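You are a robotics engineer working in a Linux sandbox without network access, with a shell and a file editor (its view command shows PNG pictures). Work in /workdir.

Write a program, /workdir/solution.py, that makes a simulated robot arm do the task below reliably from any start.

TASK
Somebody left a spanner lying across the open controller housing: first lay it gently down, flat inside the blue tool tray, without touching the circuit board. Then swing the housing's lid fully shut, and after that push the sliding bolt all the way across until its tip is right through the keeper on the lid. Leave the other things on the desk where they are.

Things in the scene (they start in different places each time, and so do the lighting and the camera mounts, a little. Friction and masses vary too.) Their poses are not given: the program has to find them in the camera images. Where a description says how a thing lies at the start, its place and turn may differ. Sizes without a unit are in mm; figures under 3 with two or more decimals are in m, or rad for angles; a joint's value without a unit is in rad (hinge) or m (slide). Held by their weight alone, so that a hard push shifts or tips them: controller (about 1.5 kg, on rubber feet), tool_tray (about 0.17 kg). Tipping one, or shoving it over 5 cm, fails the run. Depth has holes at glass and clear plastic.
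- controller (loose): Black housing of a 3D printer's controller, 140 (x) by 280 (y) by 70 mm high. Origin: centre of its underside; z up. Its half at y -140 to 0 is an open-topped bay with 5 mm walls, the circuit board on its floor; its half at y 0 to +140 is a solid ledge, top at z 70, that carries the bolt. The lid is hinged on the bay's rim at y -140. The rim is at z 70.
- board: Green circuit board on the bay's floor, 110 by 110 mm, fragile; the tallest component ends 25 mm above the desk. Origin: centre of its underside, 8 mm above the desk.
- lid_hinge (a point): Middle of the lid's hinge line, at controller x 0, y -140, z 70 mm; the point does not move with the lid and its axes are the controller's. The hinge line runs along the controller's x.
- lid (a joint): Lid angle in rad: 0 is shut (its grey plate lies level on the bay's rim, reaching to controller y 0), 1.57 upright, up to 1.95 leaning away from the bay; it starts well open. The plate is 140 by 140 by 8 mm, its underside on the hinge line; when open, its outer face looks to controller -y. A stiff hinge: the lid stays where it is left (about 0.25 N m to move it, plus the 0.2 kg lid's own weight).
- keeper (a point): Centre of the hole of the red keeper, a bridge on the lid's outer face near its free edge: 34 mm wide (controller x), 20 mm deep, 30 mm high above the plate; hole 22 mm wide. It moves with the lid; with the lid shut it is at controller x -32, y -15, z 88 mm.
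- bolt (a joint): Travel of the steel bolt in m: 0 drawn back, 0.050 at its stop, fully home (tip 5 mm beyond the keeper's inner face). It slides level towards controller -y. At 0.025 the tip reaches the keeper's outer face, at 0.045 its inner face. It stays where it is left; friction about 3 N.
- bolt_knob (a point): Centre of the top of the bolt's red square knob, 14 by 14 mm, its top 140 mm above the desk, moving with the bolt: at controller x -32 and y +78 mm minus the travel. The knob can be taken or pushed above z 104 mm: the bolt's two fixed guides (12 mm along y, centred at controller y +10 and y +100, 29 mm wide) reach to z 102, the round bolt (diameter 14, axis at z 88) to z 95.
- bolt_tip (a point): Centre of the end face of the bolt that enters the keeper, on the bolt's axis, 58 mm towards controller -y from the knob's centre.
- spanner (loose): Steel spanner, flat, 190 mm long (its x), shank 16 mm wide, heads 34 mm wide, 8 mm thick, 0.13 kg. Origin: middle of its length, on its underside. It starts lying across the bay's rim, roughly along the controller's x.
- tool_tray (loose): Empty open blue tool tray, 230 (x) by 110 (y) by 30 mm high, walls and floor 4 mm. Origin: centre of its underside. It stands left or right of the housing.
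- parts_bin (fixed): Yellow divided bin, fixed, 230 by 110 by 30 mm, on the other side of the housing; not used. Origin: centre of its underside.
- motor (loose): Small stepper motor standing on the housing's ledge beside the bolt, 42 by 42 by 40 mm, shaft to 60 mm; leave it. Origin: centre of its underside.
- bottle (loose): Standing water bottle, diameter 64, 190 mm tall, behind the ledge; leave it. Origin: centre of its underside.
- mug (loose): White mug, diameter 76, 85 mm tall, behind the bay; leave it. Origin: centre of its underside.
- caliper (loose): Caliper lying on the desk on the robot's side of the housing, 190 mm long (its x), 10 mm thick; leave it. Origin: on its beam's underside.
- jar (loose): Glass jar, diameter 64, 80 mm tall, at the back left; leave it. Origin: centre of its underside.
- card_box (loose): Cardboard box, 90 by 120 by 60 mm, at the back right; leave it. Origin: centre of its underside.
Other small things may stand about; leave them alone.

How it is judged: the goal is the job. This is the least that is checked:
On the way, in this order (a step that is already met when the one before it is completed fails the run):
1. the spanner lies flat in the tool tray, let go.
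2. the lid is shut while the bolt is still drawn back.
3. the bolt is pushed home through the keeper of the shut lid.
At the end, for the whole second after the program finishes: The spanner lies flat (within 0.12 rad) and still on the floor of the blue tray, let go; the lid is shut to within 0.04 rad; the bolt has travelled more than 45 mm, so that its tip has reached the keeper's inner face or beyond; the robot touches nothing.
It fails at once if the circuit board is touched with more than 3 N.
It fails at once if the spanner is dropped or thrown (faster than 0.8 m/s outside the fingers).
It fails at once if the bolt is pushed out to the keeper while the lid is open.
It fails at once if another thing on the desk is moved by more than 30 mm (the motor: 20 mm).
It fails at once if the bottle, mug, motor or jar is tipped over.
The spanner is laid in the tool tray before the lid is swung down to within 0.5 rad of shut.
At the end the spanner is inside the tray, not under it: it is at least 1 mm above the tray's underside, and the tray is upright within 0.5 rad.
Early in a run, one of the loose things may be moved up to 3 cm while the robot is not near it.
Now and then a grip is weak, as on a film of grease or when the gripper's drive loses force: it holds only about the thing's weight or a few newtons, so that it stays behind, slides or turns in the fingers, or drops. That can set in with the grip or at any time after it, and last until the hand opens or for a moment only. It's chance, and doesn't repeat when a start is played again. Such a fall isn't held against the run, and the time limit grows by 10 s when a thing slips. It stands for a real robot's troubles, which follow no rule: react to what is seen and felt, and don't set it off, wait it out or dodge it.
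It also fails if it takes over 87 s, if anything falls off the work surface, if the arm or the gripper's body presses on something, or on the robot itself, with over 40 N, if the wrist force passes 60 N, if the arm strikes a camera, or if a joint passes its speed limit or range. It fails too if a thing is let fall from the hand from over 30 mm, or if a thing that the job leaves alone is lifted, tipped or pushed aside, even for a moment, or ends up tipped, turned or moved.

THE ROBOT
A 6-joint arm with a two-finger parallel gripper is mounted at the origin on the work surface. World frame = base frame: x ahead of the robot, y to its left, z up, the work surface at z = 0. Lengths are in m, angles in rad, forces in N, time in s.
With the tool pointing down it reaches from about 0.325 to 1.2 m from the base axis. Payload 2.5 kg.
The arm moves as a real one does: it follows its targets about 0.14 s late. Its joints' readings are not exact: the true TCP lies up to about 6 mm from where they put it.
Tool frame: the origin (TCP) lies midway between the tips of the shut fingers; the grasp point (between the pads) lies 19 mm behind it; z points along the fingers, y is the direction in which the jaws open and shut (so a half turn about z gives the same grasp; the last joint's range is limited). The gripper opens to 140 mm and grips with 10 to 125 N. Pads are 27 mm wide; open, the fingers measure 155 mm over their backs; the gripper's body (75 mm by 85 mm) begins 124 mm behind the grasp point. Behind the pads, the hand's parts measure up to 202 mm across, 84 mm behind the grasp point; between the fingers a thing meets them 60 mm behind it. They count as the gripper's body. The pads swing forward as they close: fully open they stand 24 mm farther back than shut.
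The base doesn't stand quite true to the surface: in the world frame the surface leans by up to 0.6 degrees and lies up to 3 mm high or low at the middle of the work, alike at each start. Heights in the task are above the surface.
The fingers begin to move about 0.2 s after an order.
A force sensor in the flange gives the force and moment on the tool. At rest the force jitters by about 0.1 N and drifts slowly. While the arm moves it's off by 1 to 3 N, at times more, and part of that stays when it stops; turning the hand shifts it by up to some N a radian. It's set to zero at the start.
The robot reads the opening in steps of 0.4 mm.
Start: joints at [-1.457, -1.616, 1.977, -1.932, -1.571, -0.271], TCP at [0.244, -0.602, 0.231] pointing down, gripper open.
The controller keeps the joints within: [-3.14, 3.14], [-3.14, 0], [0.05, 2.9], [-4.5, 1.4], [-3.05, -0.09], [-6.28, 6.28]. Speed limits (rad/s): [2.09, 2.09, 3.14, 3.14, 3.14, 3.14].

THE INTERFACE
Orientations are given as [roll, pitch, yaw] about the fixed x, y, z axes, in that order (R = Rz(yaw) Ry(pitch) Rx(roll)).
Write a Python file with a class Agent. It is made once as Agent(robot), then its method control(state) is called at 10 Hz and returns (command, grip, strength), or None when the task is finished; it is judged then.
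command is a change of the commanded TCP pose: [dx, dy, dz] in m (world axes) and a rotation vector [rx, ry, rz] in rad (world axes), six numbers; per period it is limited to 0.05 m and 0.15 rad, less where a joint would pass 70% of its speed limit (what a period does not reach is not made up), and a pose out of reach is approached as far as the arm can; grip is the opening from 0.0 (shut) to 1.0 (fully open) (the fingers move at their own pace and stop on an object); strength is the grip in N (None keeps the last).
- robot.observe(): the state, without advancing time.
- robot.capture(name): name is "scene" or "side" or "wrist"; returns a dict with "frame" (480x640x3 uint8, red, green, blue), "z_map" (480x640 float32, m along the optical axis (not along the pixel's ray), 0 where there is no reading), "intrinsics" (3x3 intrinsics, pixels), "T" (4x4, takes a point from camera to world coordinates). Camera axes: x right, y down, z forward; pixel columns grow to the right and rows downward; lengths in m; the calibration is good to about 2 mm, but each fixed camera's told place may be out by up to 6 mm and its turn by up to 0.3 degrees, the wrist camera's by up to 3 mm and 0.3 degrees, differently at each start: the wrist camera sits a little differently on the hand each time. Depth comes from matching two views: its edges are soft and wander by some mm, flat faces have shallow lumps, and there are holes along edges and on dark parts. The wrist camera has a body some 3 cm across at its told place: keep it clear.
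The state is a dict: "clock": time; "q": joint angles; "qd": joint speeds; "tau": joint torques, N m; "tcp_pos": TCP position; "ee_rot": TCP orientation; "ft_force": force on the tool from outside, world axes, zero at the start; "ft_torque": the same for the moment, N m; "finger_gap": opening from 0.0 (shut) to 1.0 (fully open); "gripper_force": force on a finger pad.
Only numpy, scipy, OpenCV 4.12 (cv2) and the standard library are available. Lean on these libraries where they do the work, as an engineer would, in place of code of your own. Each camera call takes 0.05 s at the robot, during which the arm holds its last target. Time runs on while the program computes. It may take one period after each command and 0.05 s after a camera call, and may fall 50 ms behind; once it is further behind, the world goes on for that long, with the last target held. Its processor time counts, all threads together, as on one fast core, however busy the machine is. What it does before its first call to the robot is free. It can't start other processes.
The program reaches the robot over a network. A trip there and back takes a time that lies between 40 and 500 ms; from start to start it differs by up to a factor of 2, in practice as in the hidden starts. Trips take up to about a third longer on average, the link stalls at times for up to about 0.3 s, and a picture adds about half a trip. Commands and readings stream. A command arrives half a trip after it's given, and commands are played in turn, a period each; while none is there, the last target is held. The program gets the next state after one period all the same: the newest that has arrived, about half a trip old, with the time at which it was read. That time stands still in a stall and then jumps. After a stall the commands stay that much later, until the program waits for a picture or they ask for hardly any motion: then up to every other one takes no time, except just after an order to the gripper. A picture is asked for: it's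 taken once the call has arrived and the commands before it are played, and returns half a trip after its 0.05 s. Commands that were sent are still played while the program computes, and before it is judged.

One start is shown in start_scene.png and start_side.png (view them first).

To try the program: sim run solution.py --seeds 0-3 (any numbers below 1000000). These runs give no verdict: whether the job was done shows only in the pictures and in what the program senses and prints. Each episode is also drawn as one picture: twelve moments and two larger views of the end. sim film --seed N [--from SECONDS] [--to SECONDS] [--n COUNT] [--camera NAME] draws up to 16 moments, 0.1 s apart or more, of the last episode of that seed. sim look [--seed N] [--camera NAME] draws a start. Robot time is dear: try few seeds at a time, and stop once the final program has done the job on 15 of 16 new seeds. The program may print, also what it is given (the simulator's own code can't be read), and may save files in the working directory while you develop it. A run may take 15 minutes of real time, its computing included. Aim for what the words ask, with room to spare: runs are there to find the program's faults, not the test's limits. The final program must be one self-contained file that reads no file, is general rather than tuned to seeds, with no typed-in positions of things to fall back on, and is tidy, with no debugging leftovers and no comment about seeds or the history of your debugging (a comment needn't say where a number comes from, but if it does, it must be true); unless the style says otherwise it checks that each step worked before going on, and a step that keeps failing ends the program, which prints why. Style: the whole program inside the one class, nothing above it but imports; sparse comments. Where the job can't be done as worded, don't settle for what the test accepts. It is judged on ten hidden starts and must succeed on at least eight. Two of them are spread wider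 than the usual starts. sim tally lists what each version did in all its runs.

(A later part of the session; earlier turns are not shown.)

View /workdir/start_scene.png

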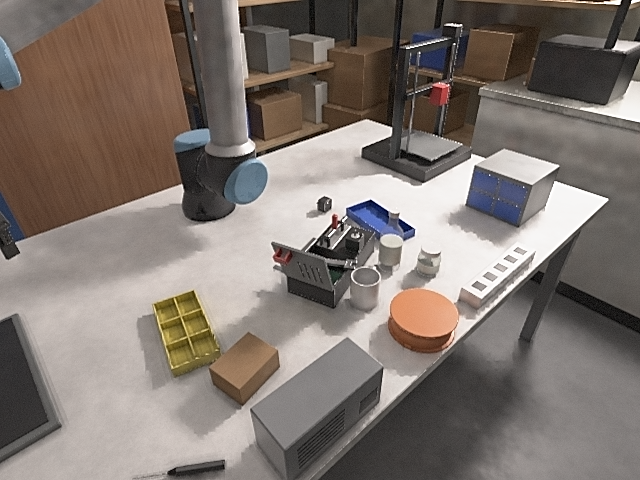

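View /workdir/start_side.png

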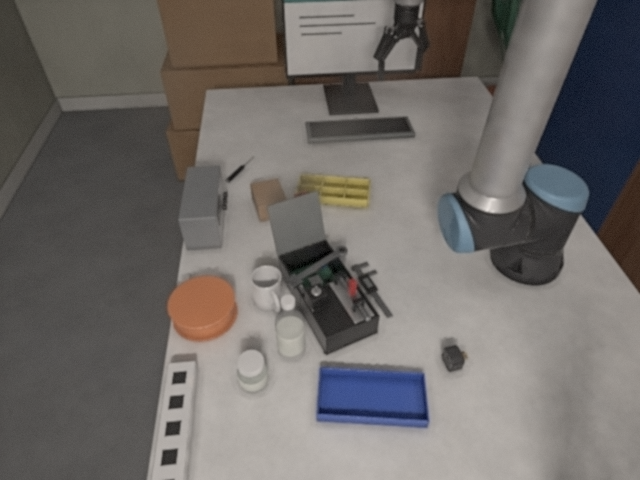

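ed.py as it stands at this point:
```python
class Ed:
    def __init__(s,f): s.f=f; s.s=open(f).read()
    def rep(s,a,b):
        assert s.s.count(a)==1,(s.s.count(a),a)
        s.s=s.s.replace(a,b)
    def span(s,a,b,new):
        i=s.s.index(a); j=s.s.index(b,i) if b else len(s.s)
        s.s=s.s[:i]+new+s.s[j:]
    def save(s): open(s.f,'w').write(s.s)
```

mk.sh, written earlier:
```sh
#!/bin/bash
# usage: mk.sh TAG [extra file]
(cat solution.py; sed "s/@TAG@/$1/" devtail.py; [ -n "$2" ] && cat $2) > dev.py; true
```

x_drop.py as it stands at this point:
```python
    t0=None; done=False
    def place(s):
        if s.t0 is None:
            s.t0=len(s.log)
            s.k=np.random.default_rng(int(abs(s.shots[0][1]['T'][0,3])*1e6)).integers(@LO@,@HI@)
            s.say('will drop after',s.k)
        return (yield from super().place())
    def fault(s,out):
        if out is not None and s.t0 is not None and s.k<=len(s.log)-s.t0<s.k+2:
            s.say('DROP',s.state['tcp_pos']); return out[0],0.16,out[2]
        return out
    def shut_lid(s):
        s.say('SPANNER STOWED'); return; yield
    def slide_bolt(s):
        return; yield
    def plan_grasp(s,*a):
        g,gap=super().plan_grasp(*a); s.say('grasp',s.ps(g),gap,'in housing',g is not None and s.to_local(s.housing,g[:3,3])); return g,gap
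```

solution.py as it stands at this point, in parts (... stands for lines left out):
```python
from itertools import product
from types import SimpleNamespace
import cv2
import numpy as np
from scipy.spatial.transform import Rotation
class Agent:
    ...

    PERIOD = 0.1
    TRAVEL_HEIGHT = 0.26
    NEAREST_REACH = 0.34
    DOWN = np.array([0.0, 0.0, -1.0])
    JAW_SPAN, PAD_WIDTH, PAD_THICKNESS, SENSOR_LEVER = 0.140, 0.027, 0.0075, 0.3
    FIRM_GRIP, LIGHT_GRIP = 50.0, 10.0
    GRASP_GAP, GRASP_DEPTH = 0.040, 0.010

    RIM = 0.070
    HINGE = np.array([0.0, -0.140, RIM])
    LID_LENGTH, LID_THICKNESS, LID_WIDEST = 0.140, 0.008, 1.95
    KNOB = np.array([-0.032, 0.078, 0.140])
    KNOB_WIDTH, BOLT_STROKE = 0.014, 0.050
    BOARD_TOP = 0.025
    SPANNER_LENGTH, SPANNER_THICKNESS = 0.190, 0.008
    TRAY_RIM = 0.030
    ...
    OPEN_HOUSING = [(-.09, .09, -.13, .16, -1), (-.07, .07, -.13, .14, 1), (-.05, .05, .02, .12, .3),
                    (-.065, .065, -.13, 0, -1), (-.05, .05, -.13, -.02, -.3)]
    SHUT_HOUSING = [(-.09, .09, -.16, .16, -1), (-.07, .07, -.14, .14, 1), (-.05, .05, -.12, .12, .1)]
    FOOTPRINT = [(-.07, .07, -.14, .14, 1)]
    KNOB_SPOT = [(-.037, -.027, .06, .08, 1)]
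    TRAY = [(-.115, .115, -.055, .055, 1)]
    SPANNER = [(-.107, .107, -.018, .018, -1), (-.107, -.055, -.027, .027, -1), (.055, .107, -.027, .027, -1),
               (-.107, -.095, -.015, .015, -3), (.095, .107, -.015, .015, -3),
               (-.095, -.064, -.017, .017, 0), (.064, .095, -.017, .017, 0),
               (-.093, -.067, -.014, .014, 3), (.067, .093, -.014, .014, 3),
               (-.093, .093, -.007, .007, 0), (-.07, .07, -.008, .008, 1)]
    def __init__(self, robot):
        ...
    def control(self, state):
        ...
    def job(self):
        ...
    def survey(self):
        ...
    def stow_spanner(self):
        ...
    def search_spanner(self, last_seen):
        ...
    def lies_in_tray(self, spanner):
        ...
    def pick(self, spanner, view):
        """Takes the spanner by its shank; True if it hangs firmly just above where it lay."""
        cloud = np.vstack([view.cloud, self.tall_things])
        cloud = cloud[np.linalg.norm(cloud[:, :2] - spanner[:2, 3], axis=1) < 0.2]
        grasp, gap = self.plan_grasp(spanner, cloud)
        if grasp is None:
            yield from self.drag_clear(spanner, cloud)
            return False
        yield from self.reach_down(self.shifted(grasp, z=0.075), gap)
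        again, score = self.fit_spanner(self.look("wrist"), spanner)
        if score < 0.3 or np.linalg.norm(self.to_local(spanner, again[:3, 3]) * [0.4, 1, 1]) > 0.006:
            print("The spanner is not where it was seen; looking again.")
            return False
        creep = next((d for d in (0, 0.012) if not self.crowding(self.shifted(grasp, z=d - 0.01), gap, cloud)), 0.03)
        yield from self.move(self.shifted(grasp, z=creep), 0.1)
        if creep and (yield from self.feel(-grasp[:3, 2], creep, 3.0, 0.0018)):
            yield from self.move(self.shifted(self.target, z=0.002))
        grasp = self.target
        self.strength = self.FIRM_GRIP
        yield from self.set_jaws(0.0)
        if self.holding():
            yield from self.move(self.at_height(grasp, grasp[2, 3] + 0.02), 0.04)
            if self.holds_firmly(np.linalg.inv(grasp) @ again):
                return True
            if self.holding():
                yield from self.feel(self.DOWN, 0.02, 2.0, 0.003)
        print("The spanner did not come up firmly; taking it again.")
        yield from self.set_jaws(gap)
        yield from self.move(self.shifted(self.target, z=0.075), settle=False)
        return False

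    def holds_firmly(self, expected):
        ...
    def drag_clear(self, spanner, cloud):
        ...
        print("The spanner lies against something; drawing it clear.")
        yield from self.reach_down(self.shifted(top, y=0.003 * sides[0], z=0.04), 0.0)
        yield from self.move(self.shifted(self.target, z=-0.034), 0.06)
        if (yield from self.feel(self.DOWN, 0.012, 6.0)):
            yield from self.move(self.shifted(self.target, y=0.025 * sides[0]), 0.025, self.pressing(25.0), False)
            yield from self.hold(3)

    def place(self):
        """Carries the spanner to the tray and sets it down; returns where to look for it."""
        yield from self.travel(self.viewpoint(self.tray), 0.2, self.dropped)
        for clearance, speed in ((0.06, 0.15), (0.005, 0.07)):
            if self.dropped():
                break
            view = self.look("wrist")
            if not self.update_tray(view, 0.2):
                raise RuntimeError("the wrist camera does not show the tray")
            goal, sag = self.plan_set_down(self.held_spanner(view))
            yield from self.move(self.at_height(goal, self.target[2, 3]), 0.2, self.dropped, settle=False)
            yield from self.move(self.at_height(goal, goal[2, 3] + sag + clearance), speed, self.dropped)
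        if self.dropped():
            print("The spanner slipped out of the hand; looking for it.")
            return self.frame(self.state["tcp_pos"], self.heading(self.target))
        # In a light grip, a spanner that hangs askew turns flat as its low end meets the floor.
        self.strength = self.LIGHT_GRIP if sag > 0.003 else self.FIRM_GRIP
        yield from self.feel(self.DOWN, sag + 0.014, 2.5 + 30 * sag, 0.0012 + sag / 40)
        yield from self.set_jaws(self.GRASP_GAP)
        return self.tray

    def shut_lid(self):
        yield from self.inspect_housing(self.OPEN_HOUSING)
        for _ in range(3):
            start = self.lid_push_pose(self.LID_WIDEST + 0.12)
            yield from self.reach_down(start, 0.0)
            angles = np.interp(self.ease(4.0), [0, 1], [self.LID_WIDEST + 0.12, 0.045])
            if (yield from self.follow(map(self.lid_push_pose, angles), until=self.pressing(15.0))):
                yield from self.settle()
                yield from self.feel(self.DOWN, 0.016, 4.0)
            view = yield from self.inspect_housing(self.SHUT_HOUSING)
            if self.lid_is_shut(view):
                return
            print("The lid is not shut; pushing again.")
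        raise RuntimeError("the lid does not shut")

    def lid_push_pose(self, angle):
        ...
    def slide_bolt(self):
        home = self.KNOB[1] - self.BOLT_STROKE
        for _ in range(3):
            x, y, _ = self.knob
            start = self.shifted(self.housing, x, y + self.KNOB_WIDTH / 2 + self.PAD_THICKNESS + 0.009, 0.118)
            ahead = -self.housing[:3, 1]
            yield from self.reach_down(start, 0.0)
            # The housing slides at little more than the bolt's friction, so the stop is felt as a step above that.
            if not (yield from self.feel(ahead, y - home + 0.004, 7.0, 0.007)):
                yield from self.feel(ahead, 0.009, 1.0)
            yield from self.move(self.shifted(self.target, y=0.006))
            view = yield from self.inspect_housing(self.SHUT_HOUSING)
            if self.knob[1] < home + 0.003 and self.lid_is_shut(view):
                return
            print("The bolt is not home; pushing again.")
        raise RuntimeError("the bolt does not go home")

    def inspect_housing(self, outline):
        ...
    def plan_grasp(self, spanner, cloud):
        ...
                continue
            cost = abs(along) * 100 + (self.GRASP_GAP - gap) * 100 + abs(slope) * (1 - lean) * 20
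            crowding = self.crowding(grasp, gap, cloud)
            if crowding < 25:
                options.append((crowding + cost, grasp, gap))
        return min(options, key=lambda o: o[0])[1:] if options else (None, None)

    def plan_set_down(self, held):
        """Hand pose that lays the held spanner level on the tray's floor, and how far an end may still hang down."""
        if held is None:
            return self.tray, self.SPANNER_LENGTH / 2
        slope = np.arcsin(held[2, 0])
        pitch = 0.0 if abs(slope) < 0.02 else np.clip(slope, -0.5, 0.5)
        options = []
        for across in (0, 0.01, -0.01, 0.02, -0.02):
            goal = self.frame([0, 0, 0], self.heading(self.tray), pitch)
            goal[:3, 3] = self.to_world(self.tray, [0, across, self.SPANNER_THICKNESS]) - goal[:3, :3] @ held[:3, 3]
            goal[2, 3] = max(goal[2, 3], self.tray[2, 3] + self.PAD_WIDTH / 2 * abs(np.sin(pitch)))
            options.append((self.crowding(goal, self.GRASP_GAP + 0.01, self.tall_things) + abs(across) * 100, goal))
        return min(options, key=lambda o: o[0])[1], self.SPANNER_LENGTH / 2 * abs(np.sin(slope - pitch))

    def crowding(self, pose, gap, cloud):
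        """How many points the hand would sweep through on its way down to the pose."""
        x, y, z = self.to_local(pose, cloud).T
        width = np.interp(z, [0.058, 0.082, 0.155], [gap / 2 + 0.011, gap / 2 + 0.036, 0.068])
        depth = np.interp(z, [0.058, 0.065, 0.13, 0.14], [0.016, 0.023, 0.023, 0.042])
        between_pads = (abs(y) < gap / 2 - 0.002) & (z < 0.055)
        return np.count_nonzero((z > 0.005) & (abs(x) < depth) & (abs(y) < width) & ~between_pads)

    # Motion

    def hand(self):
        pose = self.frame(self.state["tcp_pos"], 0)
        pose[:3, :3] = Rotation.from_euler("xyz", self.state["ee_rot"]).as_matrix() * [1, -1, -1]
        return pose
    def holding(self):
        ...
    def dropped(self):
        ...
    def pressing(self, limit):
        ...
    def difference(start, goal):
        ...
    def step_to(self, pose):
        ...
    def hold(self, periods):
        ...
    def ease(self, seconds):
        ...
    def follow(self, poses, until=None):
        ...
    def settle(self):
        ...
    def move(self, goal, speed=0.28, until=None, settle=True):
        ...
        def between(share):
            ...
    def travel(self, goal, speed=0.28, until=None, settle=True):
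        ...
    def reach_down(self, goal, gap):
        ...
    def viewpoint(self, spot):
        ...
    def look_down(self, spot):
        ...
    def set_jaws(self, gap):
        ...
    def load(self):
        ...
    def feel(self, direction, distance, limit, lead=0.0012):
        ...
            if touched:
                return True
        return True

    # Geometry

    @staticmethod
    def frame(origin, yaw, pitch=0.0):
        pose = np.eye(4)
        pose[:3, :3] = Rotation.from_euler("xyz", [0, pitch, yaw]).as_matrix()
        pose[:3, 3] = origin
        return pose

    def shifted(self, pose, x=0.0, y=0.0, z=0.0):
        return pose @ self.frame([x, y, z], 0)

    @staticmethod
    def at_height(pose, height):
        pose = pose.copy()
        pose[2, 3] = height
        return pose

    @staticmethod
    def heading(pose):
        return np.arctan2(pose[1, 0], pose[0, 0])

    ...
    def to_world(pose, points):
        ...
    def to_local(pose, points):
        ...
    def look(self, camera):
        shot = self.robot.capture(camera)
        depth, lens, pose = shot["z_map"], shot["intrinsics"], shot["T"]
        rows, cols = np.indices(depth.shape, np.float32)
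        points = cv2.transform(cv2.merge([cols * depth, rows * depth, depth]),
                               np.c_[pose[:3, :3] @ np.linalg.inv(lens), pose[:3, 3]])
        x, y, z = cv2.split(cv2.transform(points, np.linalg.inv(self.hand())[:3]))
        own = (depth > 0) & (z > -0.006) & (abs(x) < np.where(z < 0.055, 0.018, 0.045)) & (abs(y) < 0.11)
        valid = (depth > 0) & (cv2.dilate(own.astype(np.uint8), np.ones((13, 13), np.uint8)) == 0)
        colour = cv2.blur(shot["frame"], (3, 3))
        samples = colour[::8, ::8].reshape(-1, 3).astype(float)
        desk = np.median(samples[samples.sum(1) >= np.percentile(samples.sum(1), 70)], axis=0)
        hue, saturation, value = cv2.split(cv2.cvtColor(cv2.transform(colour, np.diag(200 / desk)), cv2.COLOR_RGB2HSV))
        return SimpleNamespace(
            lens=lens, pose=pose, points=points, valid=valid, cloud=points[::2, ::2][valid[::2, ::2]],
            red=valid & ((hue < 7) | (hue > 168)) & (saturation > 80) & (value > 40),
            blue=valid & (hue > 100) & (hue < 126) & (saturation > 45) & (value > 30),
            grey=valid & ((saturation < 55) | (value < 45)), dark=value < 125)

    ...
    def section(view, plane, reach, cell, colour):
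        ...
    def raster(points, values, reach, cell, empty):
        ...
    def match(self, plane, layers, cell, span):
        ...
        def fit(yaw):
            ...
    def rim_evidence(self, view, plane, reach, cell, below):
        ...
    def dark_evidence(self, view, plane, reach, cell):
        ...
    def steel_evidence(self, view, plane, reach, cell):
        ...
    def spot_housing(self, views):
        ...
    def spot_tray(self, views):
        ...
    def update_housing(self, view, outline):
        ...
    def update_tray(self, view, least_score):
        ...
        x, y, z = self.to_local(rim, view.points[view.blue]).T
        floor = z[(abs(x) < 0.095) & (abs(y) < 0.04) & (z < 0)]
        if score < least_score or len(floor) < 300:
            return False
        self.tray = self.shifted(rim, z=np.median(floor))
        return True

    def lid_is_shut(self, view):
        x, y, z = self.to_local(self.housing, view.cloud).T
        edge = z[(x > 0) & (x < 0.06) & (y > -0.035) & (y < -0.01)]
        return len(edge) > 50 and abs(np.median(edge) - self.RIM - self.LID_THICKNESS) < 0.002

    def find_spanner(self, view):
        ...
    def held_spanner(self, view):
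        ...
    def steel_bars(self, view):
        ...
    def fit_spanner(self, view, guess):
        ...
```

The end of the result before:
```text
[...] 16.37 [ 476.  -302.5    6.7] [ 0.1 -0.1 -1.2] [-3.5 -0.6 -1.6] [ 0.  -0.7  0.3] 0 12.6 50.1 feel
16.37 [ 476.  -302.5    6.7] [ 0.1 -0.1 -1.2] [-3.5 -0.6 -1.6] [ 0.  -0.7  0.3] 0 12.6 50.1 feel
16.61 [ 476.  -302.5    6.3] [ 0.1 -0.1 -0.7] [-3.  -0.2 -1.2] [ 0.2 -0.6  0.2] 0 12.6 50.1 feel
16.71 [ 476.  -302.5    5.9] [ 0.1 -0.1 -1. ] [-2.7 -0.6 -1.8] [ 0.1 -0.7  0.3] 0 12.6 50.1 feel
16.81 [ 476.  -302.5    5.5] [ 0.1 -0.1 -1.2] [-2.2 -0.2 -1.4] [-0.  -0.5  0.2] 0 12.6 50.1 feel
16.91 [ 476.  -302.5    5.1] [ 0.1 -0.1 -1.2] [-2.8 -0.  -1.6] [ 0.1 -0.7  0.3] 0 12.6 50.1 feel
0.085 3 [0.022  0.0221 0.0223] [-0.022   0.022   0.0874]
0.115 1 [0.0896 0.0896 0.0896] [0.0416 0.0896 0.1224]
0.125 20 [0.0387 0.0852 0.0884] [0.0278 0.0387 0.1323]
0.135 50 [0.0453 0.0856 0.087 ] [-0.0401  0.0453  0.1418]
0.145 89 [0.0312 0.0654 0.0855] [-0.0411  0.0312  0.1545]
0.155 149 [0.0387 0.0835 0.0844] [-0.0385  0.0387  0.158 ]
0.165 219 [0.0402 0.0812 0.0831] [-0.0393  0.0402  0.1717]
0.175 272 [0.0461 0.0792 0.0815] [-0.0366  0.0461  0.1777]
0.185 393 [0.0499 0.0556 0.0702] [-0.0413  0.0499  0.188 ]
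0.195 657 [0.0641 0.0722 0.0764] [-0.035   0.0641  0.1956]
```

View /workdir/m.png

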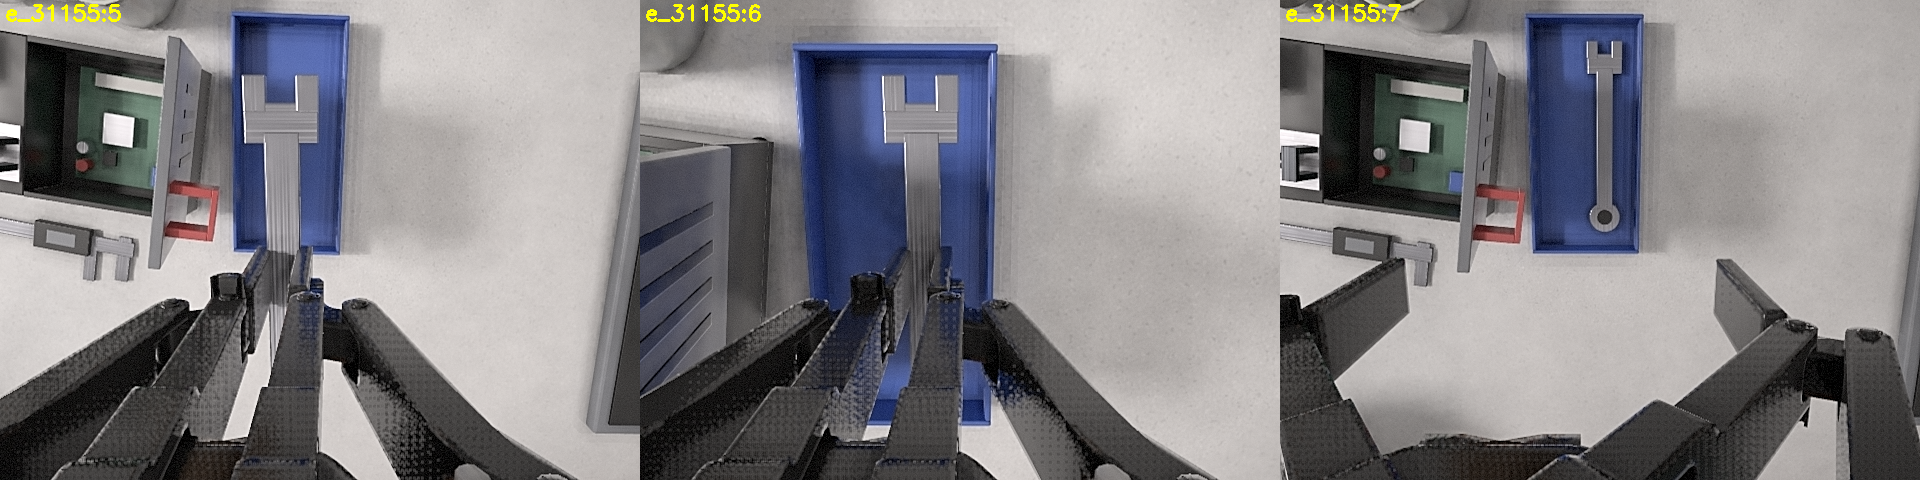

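```bash
cd /workdir; python3 - <<'E'
from ed import Ed
e=Ed('solution.py')
e.rep("    GRASP_GAP, GRASP_DEPTH = 0.040, 0.010","    GRASP_GAP, RELEASE_GAP, GRASP_DEPTH = 0.040, 0.028, 0.010")
e.rep('''    def frame(origin, yaw, pitch=0.0):''','''    def frame(origin, yaw, pitch=0.0, roll=0.0):''')
e.rep("[0, pitch, yaw]","[roll, pitch, yaw]")
e.span("    def place(self):","    def shut_lid",'''    def place(self):
        """Carries the spanner to the tray and sets it down; returns where to look for it."""
        yield from self.travel(self.viewpoint(self.tray), 0.2, self.dropped)
        goal = None
        for clearance, speed in ((0.06, 0.15), (0.006, 0.07)):
            if self.dropped():
                break
            view = self.look("wrist")
            if not self.update_tray(view, 0.2):
                raise RuntimeError("the wrist camera does not show the tray")
            goal, way, sag = self.plan_set_down(self.held_spanner(view))
            yield from self.move(self.at_height(goal, self.target[2, 3], way), 0.2, self.dropped, settle=False)
            yield from self.move(self.at_height(goal, goal[2, 3] + sag + clearance, way), speed, self.dropped)
        if self.holding():
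            # In a light grip, a spanner that hangs askew turns flat as its low end meets the floor.
            self.strength = self.LIGHT_GRIP if sag > 0.003 else self.FIRM_GRIP
            yield from self.feel(self.DOWN, sag + 0.015, 2.5 + 30 * sag, 0.0012 + sag / 40)
            # The lower finger of a leaning hand opens towards the floor.
            yield from self.move(self.at_height(self.target, self.target[2, 3] + 0.008 * np.hypot(*way[:2])))
            yield from self.set_jaws(self.RELEASE_GAP)
        else:
            print("The spanner slipped out of the hand; looking for it.")
        if goal is None:
            return self.frame(self.state["tcp_pos"], self.heading(self.target))
        yield from self.move(self.at_height(self.target, self.TRAVEL_HEIGHT, way), settle=False)
        return self.tray

''')
e.span("    def plan_set_down","    def crowding",'''    def plan_set_down(self, held):
        """Hand pose that lays the spanner on the tray's floor, the way up from it, and how far an end hangs down.

        The hand pitches to level a tilted spanner, and leans sideways to keep clear of the lid.
        """
        if held is None:
            held, slope, pitch = self.frame([0, 0, self.GRASP_DEPTH], 0), np.pi / 2, 0.0
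        else:
            slope = np.arcsin(held[2, 0])
            pitch = 0.0 if abs(slope) < 0.025 else np.clip(slope, -0.5, 0.5)
        options = []
        for side, (across, roll) in product((1, -1), ((0, 0), (0.015, 0), (0.015, 0.13), (0.012, 0.26), (0.008, 0.4))):
            lean = self.frame([0, 0, 0], self.heading(self.tray), roll=-side * roll)
            goal = lean @ self.frame([0, 0, 0], 0, pitch)
            centre = self.to_world(self.tray, [0, side * across, self.SPANNER_THICKNESS])
            goal[:3, 3] = centre - goal[:3, :3] @ held[:3, 3]
            goal[2, 3] = max(goal[2, 3], self.tray[2, 3] + self.PAD_WIDTH / 2 * abs(np.sin(pitch))) + 0.016 * roll
            cost = self.crowding(goal, self.GRASP_GAP, self.tall_things) + across * 100 + roll * 40
            options.append((cost, goal, lean[:3, 2]))
        _, goal, way = min(options, key=lambda o: o[0])
        return goal, way, self.SPANNER_LENGTH / 2 * abs(np.sin(slope - pitch))

''')
e.rep('''    def at_height(pose, height):
        pose = pose.copy()
        pose[2, 3] = height
        return pose''','''    def at_height(pose, height, way=(0.0, 0.0, 1.0)):
        pose = pose.copy()
        pose[:3, 3] += (height - pose[2, 3]) / way[2] * np.asarray(way)
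        return pose''')
e.rep("        colour = cv2.blur(",'''        solid = valid & (cv2.morphologyEx(depth, cv2.MORPH_GRADIENT, np.ones((3, 3), np.uint8)) < 0.025)
        colour = cv2.blur(''')
e.rep("cloud=points[::2, ::2][valid[::2, ::2]]","cloud=points[::2, ::2][solid[::2, ::2]]")
e.rep("        creep = next(","        grasp = self.shifted(grasp, z=self.to_local(spanner, again[:3, 3])[2])\n        creep = next(")
e.rep("[self.LID_WIDEST + 0.12, 0.045]","[self.LID_WIDEST + 0.12, 0.06]")
e.rep("self.feel(self.DOWN, 0.016, 4.0)","self.feel(self.DOWN, 0.018, 4.0)")
e.rep("self.feel(ahead, 0.009, 1.0)","self.feel(ahead, 0.01, 1.0)")
e.rep("            yield from self.move(self.at_height(self.target, self.target[2, 3] + 0.008 * np.hypot(*way[:2])))\n","            yield self.step_to(self.at_height(self.target, self.target[2, 3] + 0.008 * np.hypot(*way[:2])))\n")
e.save()
e=Ed('devtail.py')
e.rep("    def lid_is_shut","""    def plan_set_down(s,h):
        g,w,sag=super().plan_set_down(h); s.say('set-down',s.to_local(s.tray,g[:3,3]),w,round(sag,4),'crowd',s.crowding(g,.04,s.tall_things)); return g,w,sag
    def lid_is_shut""")
e.save()
E
cat > x_reach.py <<'E'
    NEAREST_REACH=0.1
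    def job(s):
        s.target=s.hand(); s.look('side')
        yield from s.travel(s.frame([0.34,-0.12,0.26],-1.0))
        for r in (0.31,0.28,0.255,0.23):
            for z in (0.26,0.17,0.26):
                yield from s.move(s.frame([r*.94,-r*.34,z],-1.0),0.1)
                s.say(r,z,s.state['tcp_pos'],s.state['q'],s.state['ft_force'])
E
./mk.sh reach x_reach.py; sim run dev.py --seeds 4; ./mk.sh f; sim run dev.py --seeds 43 | grep -v "  sp \|in tray False"
```

```text
seed 4: ran (18.01 s)
  peaks (forces smoothed over 0.04 s; joint_speed as a share of its limit): {'wrist_N': 1.43, 'joint_speed': 0.3}
  printed:
      3.6 0.31 0.26 [ 0.2919 -0.1056  0.26  ] [-0.9421 -2.3573  2.346  -1.5596 -1.5708  0.058 ] [ 1.8368 -0.4125 -0.029 ]
      5.0 0.31 0.17 [ 0.2913 -0.1053  0.1703] [-0.9433 -2.3426  2.5001 -1.728  -1.5708  0.0567] [ 1.109 -0.188  0.051]
      6.3 0.31 0.26 [ 0.2914 -0.1055  0.2597] [-0.9433 -2.3587  2.3469 -1.5592 -1.5708  0.0567] [ 1.0207 -0.6856  0.4392]
      7.2 0.28 0.26 [ 0.2635 -0.0954  0.26  ] [-1.017  -2.4434  2.3638 -1.4915 -1.5708 -0.0168] [ 1.4848 -0.5867  0.1098]
      8.5 0.28 0.17 [ 0.2632 -0.0951  0.1703] [-1.018  -2.4448  2.5214 -1.6472 -1.5708 -0.018 ] [ 0.7179 -0.2352 -0.0421]
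      9.8 0.28 0.26 [ 0.2632 -0.0953  0.2597] [-1.018  -2.4444  2.3646 -1.4912 -1.5708 -0.0179] [ 1.249  -0.8444 -0.2328]
     10.6 0.255 0.26 [ 0.2401 -0.0869  0.26  ] [-1.097  -2.5197  2.375  -1.4263 -1.5708 -0.0968] [ 0.8832 -0.3397  0.0285]
     11.9 0.255 0.17 [ 0.2397 -0.0866  0.1703] [-1.0984 -2.5381  2.5349 -1.5673 -1.5708 -0.0985] [ 1.0948 -0.7711  0.1682]
     13.2 0.255 0.26 [ 0.2397 -0.0868  0.2597] [-1.0984 -2.5211  2.3759 -1.4258 -1.5708 -0.0984] [ 0.7497 -0.2123  0.2878]
     14.0 0.23 0.26 [ 0.2166 -0.0784  0.26  ] [-1.2036 -2.6032  2.3823 -1.3502 -1.5708 -0.2033] [ 1.4943 -0.2739  0.0372]
     15.3 0.23 0.17 [ 0.2162 -0.0781  0.1703] [-1.2055 -2.6417  2.5436 -1.4726 -1.5708 -0.2055] [ 1.3126 -0.0158 -0.5652]
     16.6 0.23 0.26 [ 0.2162 -0.0783  0.2597] [-1.2055 -2.6048  2.3831 -1.3494 -1.5708 -0.2055] [ 1.4811 -0.3589 -0.4151]
     16.6 data/r_reach_45667.pkl
seed 4 drawn, picture: /workdir/pics/film_29_4.png
1 run
seed 43: ran (45.22 s, 1.45 s of it while the program computed)
  peaks (forces smoothed over 0.04 s; joint_speed as a share of its limit): {'wrist_N': 18.28, 'joint_speed': 0.37}
  printed:
      0.0 spot housing [ 0.495 -0.05   0.   ] yaw -0.120 tilt 0.000 1.21
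      0.0 spot tray [ 0.478 -0.3    0.   ] yaw -0.001 tilt 0.000 0.99
      3.9 housing [ 0.4938 -0.0599 -0.0003] yaw -0.160 tilt 0.000 0.7 knob [-0.0325  0.0756  0.1378]
      9.2 held [ 0.0026 -0.003   0.0099] yaw 0.030 tilt 0.005 gap 12.6 F 50.0
     11.7 tray [ 0.478  -0.284   0.0036] yaw -0.031 tilt 0.000 0.6
     11.7 held [ 0.0027 -0.003   0.0099] yaw 0.030 tilt -0.002 gap 12.6 F 50.0
     11.7 set-down [-0.0027 -0.0107  0.0021] [-0.004  -0.1296  0.9916] 0.0002 crowd 4
     14.3 tray [ 0.478  -0.284   0.0039] yaw -0.031 tilt 0.000 0.46
     14.3 held [ 0.0015 -0.0016  0.0096] yaw 0.021 tilt 0.003 gap 12.6 F 50.0
     14.3 set-down [-0.0015 -0.0122  0.0021] [-0.004  -0.1296  0.9916] 0.0003 crowd 3
     18.9 feel True 8.0 of 15.3 F 11.6
     21.5 tray [ 0.478  -0.284   0.0036] yaw -0.031 tilt 0.000 0.73
     21.5 housing False 0.46 knob [-0.0325  0.0756  0.1378]
     21.5 in tray True [ 0.0005 -0.0158  0.0076] yaw 0.001 tilt 0.006
     23.3 housing [ 0.4938 -0.0599 -0.0003] yaw -0.160 tilt 0.000 0.82 knob [-0.0325  0.0747  0.1378]
     32.6 feel True 8.6 of 18.0 F 12.7
     34.5 housing [ 0.4938 -0.0599 -0.0002] yaw -0.160 tilt 0.000 0.9 knob [-0.0318  0.0746  0.1377]
     34.5 lid True 0.0777
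     39.8 feel False 50.6 of 50.6 F 3.6
     41.4 feel True 2.4 of 10.0 F 4.1
     43.7 housing [ 0.4938 -0.0599 -0.0003] yaw -0.160 tilt 0.000 0.92 knob [-0.0334  0.029   0.138 ]
     43.7 lid True 0.078
    Done: spanner in the tray, lid shut, bolt home.
     43.7 data/r_f_31155.pkl
seed 43 drawn, picture: /workdir/pics/film_30_43.png
1 run
```

```bash
cd /workdir; cat > x_stop.py <<'E'
    def shut_lid(s):
        s.say('SPANNER STOWED'); return; yield
    def slide_bolt(s):
        return; yield
E
cat x_stop.py - > x_wall.py <<'E'
    n=0
    def plan_set_down(s,h):
        g,w,sag=Base.plan_set_down(s,h); s.n+=1
        if s.n==2:
            side=-1 if s.tray[1,3]>0 else 1
            g=s.shifted(g,y=side*0.076,z=-0.004); s.RELEASE_GAP=0.02
        else: s.RELEASE_GAP=0.028
        return g,w,sag
    def plan_grasp(s,*a):
        g,gap=super().plan_grasp(*a); s.say('grasp',s.ps(g),gap); return g,gap
E
cat x_stop.py - > x_tilt.py <<'E'
    n=0
    def plan_grasp(s,*a):
        g,gap=super().plan_grasp(*a); s.n+=1
        if s.n==1: g=s.shifted(g,z=0.004)@s.frame([0,0,0],0,@P@)@s.frame([0,0,-0.004],0)
        s.say('grasp',s.ps(g),gap); return g,gap
    def reach_down(s,goal,gap):
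        yield from super().reach_down(goal,gap)
E
cat x_stop.py - > x_roll.py <<'E'
    def crowding(s,pose,gap,cloud):
        if cloud is s.tall_things: return 0 if pose[1,2]<-0.33 else 500
        return super().crowding(pose,gap,cloud)
E
F='  sp \|spot\|False 0\.\|drawn'
./mk.sh wall x_wall.py; sim run dev.py --seeds 21 | grep -v "$F"
sed 's/@P@/0.75/' x_tilt.py > x.py; ./mk.sh tilt x.py; sim run dev.py --seeds 19 | grep -v "$F"
./mk.sh roll x_roll.py; sim run dev.py --seeds 15 | grep -v "$F"
sed 's/@LO@/22/;s/@HI@/50/' x_drop.py > x.py; ./mk.sh g x.py; sim run dev.py --seeds 12,13,16,18 | grep -v "$F"
```

```text
seed 21: ran (54.3 s, 2.18 s of it while the program computed)
  peaks (forces smoothed over 0.04 s; joint_speed as a share of its limit): {'wrist_N': 29.04, 'joint_speed': 0.38}
  printed:
      3.8 housing [ 0.5678 -0.0418 -0.0011] yaw -0.160 tilt 0.000 0.7 knob [-0.0322  0.0659  0.1377]
      3.8 in tray False [ 0.1639 -0.5595  0.0767] yaw -0.223 tilt 0.007
      3.8 grasp [ 0.549  -0.1002  0.0667] yaw -0.334 tilt 0.000 0.04
      9.1 held [ 0.0023 -0.003   0.0099] yaw 0.030 tilt 0.008 gap 12.6 F 50.1
     13.6 tray [0.4707 0.4433 0.0009] yaw -0.171 tilt 0.000 0.72
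     13.6 held [ 0.0034 -0.0029  0.0099] yaw 0.040 tilt 0.004 gap 12.6 F 50.1
     16.2 tray [0.4691 0.4456 0.0018] yaw -0.171 tilt 0.000 0.44
     16.2 held [ 0.0031 -0.0029  0.0093] yaw 0.030 tilt 0.003 gap 12.6 F 50.1
     20.7 feel True 6.8 of 15.3 F 26.4
     23.1 tray [0.4707 0.4433 0.0006] yaw -0.171 tilt 0.000 0.98
     23.1 in tray False [-0.0038 -0.0744  0.0046] yaw 0.014 tilt 0.008
     23.1 grasp None None
    The spanner lies against something; drawing it clear.
     29.2 feel True 6.5 of 12.0 F 14.5
     32.6 tray [0.4707 0.4433 0.    ] yaw -0.171 tilt 0.000 0.98
     32.6 in tray False [-0.0033 -0.0986  0.0047] yaw -0.026 tilt 0.005
     32.6 grasp [ 0.4654  0.3438 -0.0053] yaw -0.197 tilt 0.000 0.04
     38.9 feel True 11.5 of 12.0 F 22.6
     40.7 held [-0.0133 -0.003   0.0078] yaw 0.030 tilt -0.000 gap 12.6 F 50.2
     43.3 tray [0.4707 0.4433 0.0009] yaw -0.171 tilt 0.000 0.67
     43.3 held [-0.0134 -0.003   0.0071] yaw 0.030 tilt 0.008 gap 12.6 F 50.2
     46.0 tray [0.4714 0.4472 0.0018] yaw -0.171 tilt 0.000 0.41
     46.0 held [-0.0136 -0.0015  0.0069] yaw 0.010 tilt 0.012 gap 12.6 F 50.2
     50.1 feel True 7.7 of 16.1 F 13.4
     52.6 tray [0.4707 0.4433 0.0008] yaw -0.171 tilt 0.000 0.72
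     52.6 in tray True [-0.0002  0.0018  0.0077] yaw 0.004 tilt 0.003
     52.6 SPANNER STOWED
    Done: spanner in the tray, lid shut, bolt home.
     52.6 data/r_wall_18420.pkl
1 run
seed 19: ran (24.63 s, 1.44 s of it while the program computed)
  peaks (forces smoothed over 0.04 s; joint_speed as a share of its limit): {'wrist_N': 4.86, 'joint_speed': 0.45}
  printed:
      4.0 housing [ 0.5004 -0.02   -0.002 ] yaw 0.100 tilt 0.000 0.72 knob [-0.0312  0.0789  0.1377]
      4.0 in tray False [0.0572 0.4186 0.0758] yaw -0.025 tilt 0.005
      4.0 grasp [ 0.5069 -0.0767  0.0669] yaw -0.196 tilt -0.682 0.04
      9.5 held [-0.0024 -0.0015  0.0118] yaw 0.041 tilt 0.673 gap 13.0 F 50.4
     13.2 tray [ 0.4048 -0.4657  0.0014] yaw -0.191 tilt 0.000 0.68
     13.2 held [-0.0014  0.      0.0117] yaw 0.014 tilt 0.683 gap 13.0 F 50.3
     13.2 set-down [-0.0043 -0.      0.0065] [ 0. -0.  1.] 0.0237 crowd 0
     15.6 tray [ 0.3989 -0.4645  0.003 ] yaw -0.191 tilt 0.000 0.58
     15.6 held [-0.0009  0.      0.0126] yaw 0.014 tilt 0.673 gap 13.0 F 50.4
     15.6 set-down [-0.0052 -0.      0.0065] [ 0. -0.  1.] 0.0224 crowd 0
     20.3 feel True 14.6 of 37.4 F 5.0
     22.9 tray [ 0.4048 -0.4657  0.0011] yaw -0.191 tilt 0.000 0.72
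     22.9 in tray True [-0.0076  0.0016  0.0077] yaw -0.005 tilt 0.015
     22.9 SPANNER STOWED
    Done: spanner in the tray, lid shut, bolt home.
     22.9 data/r_tilt_46298.pkl
1 run
seed 15: ran (24.19 s, 1.38 s of it while the program computed)
  peaks (forces smoothed over 0.04 s; joint_speed as a share of its limit): {'wrist_N': 9.72, 'joint_speed': 0.44}
  printed:
      4.1 housing [0.548  0.072  0.0013] yaw -0.020 tilt 0.000 0.7 knob [-0.0302  0.0674  0.1379]
      4.1 in tray False [0.1107 0.2466 0.0792] yaw 0.138 tilt -0.002
      9.6 held [ 0.0027 -0.      0.01  ] yaw 0.030 tilt -0.007 gap 12.6 F 49.9
     12.7 tray [ 0.4791 -0.2305  0.005 ] yaw 0.019 tilt 0.000 0.62
     12.7 held [ 0.0026 -0.      0.0096] yaw 0.030 tilt -0.004 gap 12.6 F 49.9
     12.7 set-down [-0.0026 -0.0043  0.0064] [ 0.0075 -0.3893  0.9211] 0.0004 crowd 0
     15.3 tray [ 0.4811 -0.2304  0.0066] yaw 0.019 tilt 0.000 0.45
     15.3 held [0.0041 0.0012 0.0091] yaw 0.016 tilt -0.014 gap 12.6 F 49.9
     15.3 set-down [-0.0041 -0.0056  0.0064] [ 0.0075 -0.3893  0.9211] 0.0014 crowd 0
     19.9 feel True 10.3 of 16.4 F 10.6
     22.5 tray [ 0.4791 -0.2305  0.0051] yaw 0.019 tilt 0.000 0.74
     22.5 in tray True [-0.0022 -0.0066  0.0078] yaw -0.009 tilt -0.002
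     22.5 SPANNER STOWED
    Done: spanner in the tray, lid shut, bolt home.
     22.5 data/r_roll_19548.pkl
1 run
seed 12: ran (37.52 s, 1.93 s of it while the program computed)
  peaks (forces smoothed over 0.04 s; joint_speed as a share of its limit): {'wrist_N': 13.49, 'joint_speed': 0.45}
  printed:
      4.3 housing [0.489  0.099  0.0036] yaw 0.000 tilt 0.000 0.7 knob [-0.0324  0.0683  0.1378]
      4.3 in tray False [-0.1131  0.3833  0.0813] yaw 0.111 tilt -0.002
      4.3 grasp [0.4819 0.0288 0.0713] yaw -0.020 tilt 0.000 0.04 in housing [-0.0071 -0.0702  0.0676]
      9.3 held [ 0.0026 -0.003   0.0095] yaw 0.030 tilt -0.004 gap 12.2 F 49.5
      9.3 will drop after 37
     12.8 tray [ 0.5252 -0.3555  0.0087] yaw -0.171 tilt 0.000 0.56
     12.8 held [ 0.0026 -0.0015  0.0093] yaw 0.020 tilt -0.002 gap 12.2 F 49.5
     12.8 set-down [-0.0026  0.0015  0.    ] [ 0. -0.  1.] 0.0002 crowd 0
     13.5 DROP [ 0.4965 -0.356   0.2599]
     13.6 DROP [ 0.5083 -0.3549  0.2599]
    The spanner slipped out of the hand; looking for it.
     15.9 tray [ 0.5232 -0.3551  0.0084] yaw -0.171 tilt 0.000 1.0
     15.9 in tray False [-0.0026  0.091   0.0046] yaw 0.249 tilt 0.004
     15.9 grasp [ 0.5361 -0.265   0.003 ] yaw 0.079 tilt 0.000 0.028 in housing [ 0.0471 -0.364  -0.0006]
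     22.4 feel False 12.0 of 12.0 F 0.0
     23.9 held [-0.0007 -0.0015  0.0095] yaw 0.020 tilt -0.004 gap 12.2 F 50.1
     26.4 tray [ 0.5252 -0.3555  0.0084] yaw -0.171 tilt 0.000 0.65
     26.4 held [ 0.001  -0.003   0.0089] yaw 0.040 tilt 0.007 gap 12.2 F 50.1
     26.4 set-down [-0.001  0.003  0.   ] [ 0. -0.  1.] 0.0007 crowd 0
     28.9 tray [ 0.5252 -0.3555  0.0075] yaw -0.171 tilt 0.000 0.47
     28.9 held [-0.0004 -0.003   0.0087] yaw 0.040 tilt 0.009 gap 12.2 F 50.1
     28.9 set-down [0.0004 0.003  0.    ] [ 0. -0.  1.] 0.0008 crowd 0
     33.2 feel True 8.4 of 15.8 F 11.4
     35.7 tray [ 0.5232 -0.3551  0.0085] yaw -0.171 tilt 0.000 0.73
     35.7 in tray True [0.0018 0.0018 0.0079] yaw 0.004 tilt -0.006
     35.7 SPANNER STOWED
    Done: spanner in the tray, lid shut, bolt home.
     35.7 data/r_g_23858.pkl
seed 13: ran (31.98 s, 1.72 s of it while the program computed)
  peaks (forces smoothed over 0.04 s; joint_speed as a share of its limit): {'wrist_N': 10.26, 'joint_speed': 0.4}
  printed:
      3.8 housing [ 0.525  -0.0313  0.0022] yaw -0.320 tilt 0.000 0.7 knob [-0.0314  0.0663  0.1378]
      3.8 in tray False [-0.1109  0.3219  0.0802] yaw -0.123 tilt 0.003
      3.8 grasp [ 0.5022 -0.0889  0.0702] yaw -0.314 tilt 0.000 0.04 in housing [-0.0036 -0.0618  0.068 ]
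      9.1 held [ 0.0021 -0.0045  0.0092] yaw 0.030 tilt 0.013 gap 12.6 F 49.8
      9.1 will drop after 24
     11.7 DROP [ 0.4901 -0.34    0.26  ]
     11.8 DROP [ 0.4889 -0.3631  0.2599]
    The spanner slipped out of the hand; looking for it.
     13.3 in tray False [-0.0542 -0.0101  0.0297] yaw 0.054 tilt -0.161
     13.3 grasp [ 0.4933 -0.4254  0.0198] yaw -0.137 tilt -0.161 0.028 in housing [ 0.0939 -0.3841  0.0176]
     18.6 held [ 0.0012 -0.0045  0.0097] yaw 0.030 tilt 0.002 gap 12.6 F 50.0
     20.7 tray [ 0.54   -0.4567  0.0068] yaw -0.221 tilt 0.000 0.77
     20.7 held [ 0.0017 -0.0045  0.009 ] yaw 0.030 tilt 0.007 gap 12.6 F 50.0
     20.7 set-down [-0.0017  0.0045  0.    ] [ 0. -0.  1.] 0.0006 crowd 0
     23.3 tray [ 0.54   -0.4567  0.0063] yaw -0.221 tilt 0.000 0.47
     23.3 held [ 0.0011 -0.0045  0.0092] yaw 0.030 tilt -0.003 gap 12.6 F 50.0
     23.3 set-down [-0.0011  0.0045  0.    ] [ 0. -0.  1.] 0.0002 crowd 0
     27.9 feel True 8.2 of 15.2 F 12.4
     30.3 tray [ 0.54   -0.4567  0.0069] yaw -0.221 tilt 0.000 0.73
     30.3 in tray True [-0.0002  0.0014  0.0077] yaw 0.005 tilt 0.004
     30.3 SPANNER STOWED
    Done: spanner in the tray, lid shut, bolt home.
     30.3 data/r_g_41579.pkl
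seed 16: ran (32.24 s, 1.95 s of it while the program computed)
  peaks (forces smoothed over 0.04 s; joint_speed as a share of its limit): {'wrist_N': 17.78, 'joint_speed': 0.38}
  printed:
      3.7 housing [ 0.5215 -0.0193  0.0028] yaw 0.130 tilt 0.000 0.71 knob [-0.0308  0.0689  0.1375]
      3.7 in tray False [ 0.0573 -0.3926  0.0808] yaw 0.375 tilt 0.004
      3.7 grasp [ 0.5275 -0.084   0.0708] yaw 0.294 tilt 0.000 0.04 in housing [-0.0025 -0.0649  0.068 ]
      8.7 held [ 0.0026 -0.0015  0.0094] yaw 0.020 tilt -0.001 gap 12.2 F 49.8
      8.7 will drop after 31
     12.0 DROP [0.4393 0.3076 0.2599]
     12.1 DROP [0.4379 0.3139 0.2599]
     12.3 tray [0.4887 0.297  0.0061] yaw -0.081 tilt 0.000 0.69
     12.3 held [ 0.0033  0.     -0.0189] yaw 0.000 tilt -0.015 gap 19.4 F 0.0
     12.3 set-down [-0.0033 -0.      0.0269] [ 0. -0.  1.] 0.0014 crowd 0
    The spanner slipped out of the hand; looking for it.
     14.0 tray [0.4868 0.2972 0.0061] yaw -0.081 tilt 0.000 0.76
     14.0 in tray False [-0.045   0.0137  0.0226] yaw -0.018 tilt -0.161
     14.0 grasp [0.4414 0.3147 0.0188] yaw -0.099 tilt -0.161 0.04 in housing [-0.0362  0.3416  0.016 ]
     19.3 held [ 0.     -0.0015  0.0095] yaw 0.020 tilt -0.001 gap 12.2 F 49.9
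     21.4 tray [0.4868 0.2972 0.0061] yaw -0.081 tilt 0.000 0.65
     21.4 held [ 0.0003 -0.003   0.009 ] yaw 0.040 tilt 0.007 gap 12.2 F 49.9
     21.4 set-down [-0.0003  0.003   0.    ] [ 0. -0.  1.] 0.0006 crowd 0
     23.9 tray [0.4887 0.297  0.0054] yaw -0.081 tilt 0.000 0.48
     23.9 held [ 0.001  -0.0015  0.009 ] yaw 0.020 tilt 0.003 gap 12.2 F 49.9
     23.9 set-down [-0.001   0.0015  0.    ] [ 0. -0.  1.] 0.0003 crowd 0
     28.1 feel True 8.2 of 15.3 F 18.0
     30.5 tray [0.4868 0.2972 0.0061] yaw -0.081 tilt 0.000 0.74
     30.5 in tray True [ 0.0008 -0.0002  0.0074] yaw 0.002 tilt -0.004
     30.5 SPANNER STOWED
    Done: spanner in the tray, lid shut, bolt home.
     30.5 data/r_g_41882.pkl
seed 18: ran (33.01 s, 1.91 s of it while the program computed)
  peaks (forces smoothed over 0.04 s; joint_speed as a share of its limit): {'wrist_N': 16.44, 'joint_speed': 0.36}
  printed:
      3.8 housing [ 0.4756 -0.0675  0.0001] yaw 0.200 tilt 0.000 0.7 knob [-0.0328  0.0669  0.1379]
      3.8 in tray False [ 0.2267 -0.4478  0.0779] yaw 0.112 tilt -0.001
      3.8 grasp [ 0.4993 -0.1378  0.0679] yaw -0.059 tilt 0.000 0.04 in housing [ 0.0093 -0.0737  0.0678]
      8.9 held [ 0.001 -0.003  0.01 ] yaw 0.030 tilt 0.002 gap 12.6 F 50.0
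      8.9 will drop after 35
     12.6 DROP [0.2992 0.327  0.2599]
     12.7 DROP [0.2944 0.338  0.2599]
     13.0 tray [0.3547 0.3578 0.0016] yaw -0.171 tilt 0.000 0.84
     13.0 held None gap 22.5 F 0.0
     13.0 set-down [0. 0. 0.] [ 0. -0.  1.] 0.095 crowd 0
    The spanner slipped out of the hand; looking for it.
     14.7 tray [0.3547 0.3578 0.0017] yaw -0.171 tilt 0.000 0.81
     14.7 in tray False [-0.0608 -0.0134  0.0241] yaw -0.085 tilt -0.171
     14.7 grasp [0.2909 0.3553 0.016 ] yaw -0.256 tilt -0.171 0.04 in housing [-0.097   0.4511  0.0159]
     20.0 held [ 0.0008 -0.003   0.0101] yaw 0.030 tilt -0.004 gap 12.6 F 50.3
     22.0 tray [0.3547 0.3578 0.0018] yaw -0.171 tilt 0.000 0.64
     22.0 held [ 0.0017 -0.003   0.0099] yaw 0.030 tilt -0.002 gap 12.6 F 50.3
     22.0 set-down [-0.0017  0.003   0.    ] [ 0. -0.  1.] 0.0002 crowd 0
     24.4 tray [0.3531 0.3601 0.0025] yaw -0.171 tilt 0.000 0.47
     24.4 held [ 0.0014 -0.003   0.0094] yaw 0.030 tilt -0.003 gap 12.6 F 50.3
     24.4 set-down [-0.0014  0.003   0.    ] [ 0. -0.  1.] 0.0003 crowd 0
     28.7 feel True 8.4 of 15.3 F 18.6
     31.2 tray [0.3547 0.3578 0.0018] yaw -0.171 tilt 0.000 0.76
     31.2 in tray True [-0.0021  0.0018  0.0075] yaw 0.004 tilt 0.012
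     31.2 SPANNER STOWED
    Done: spanner in the tray, lid shut, bolt home.
     31.2 data/r_g_30051.pkl
4 run
```

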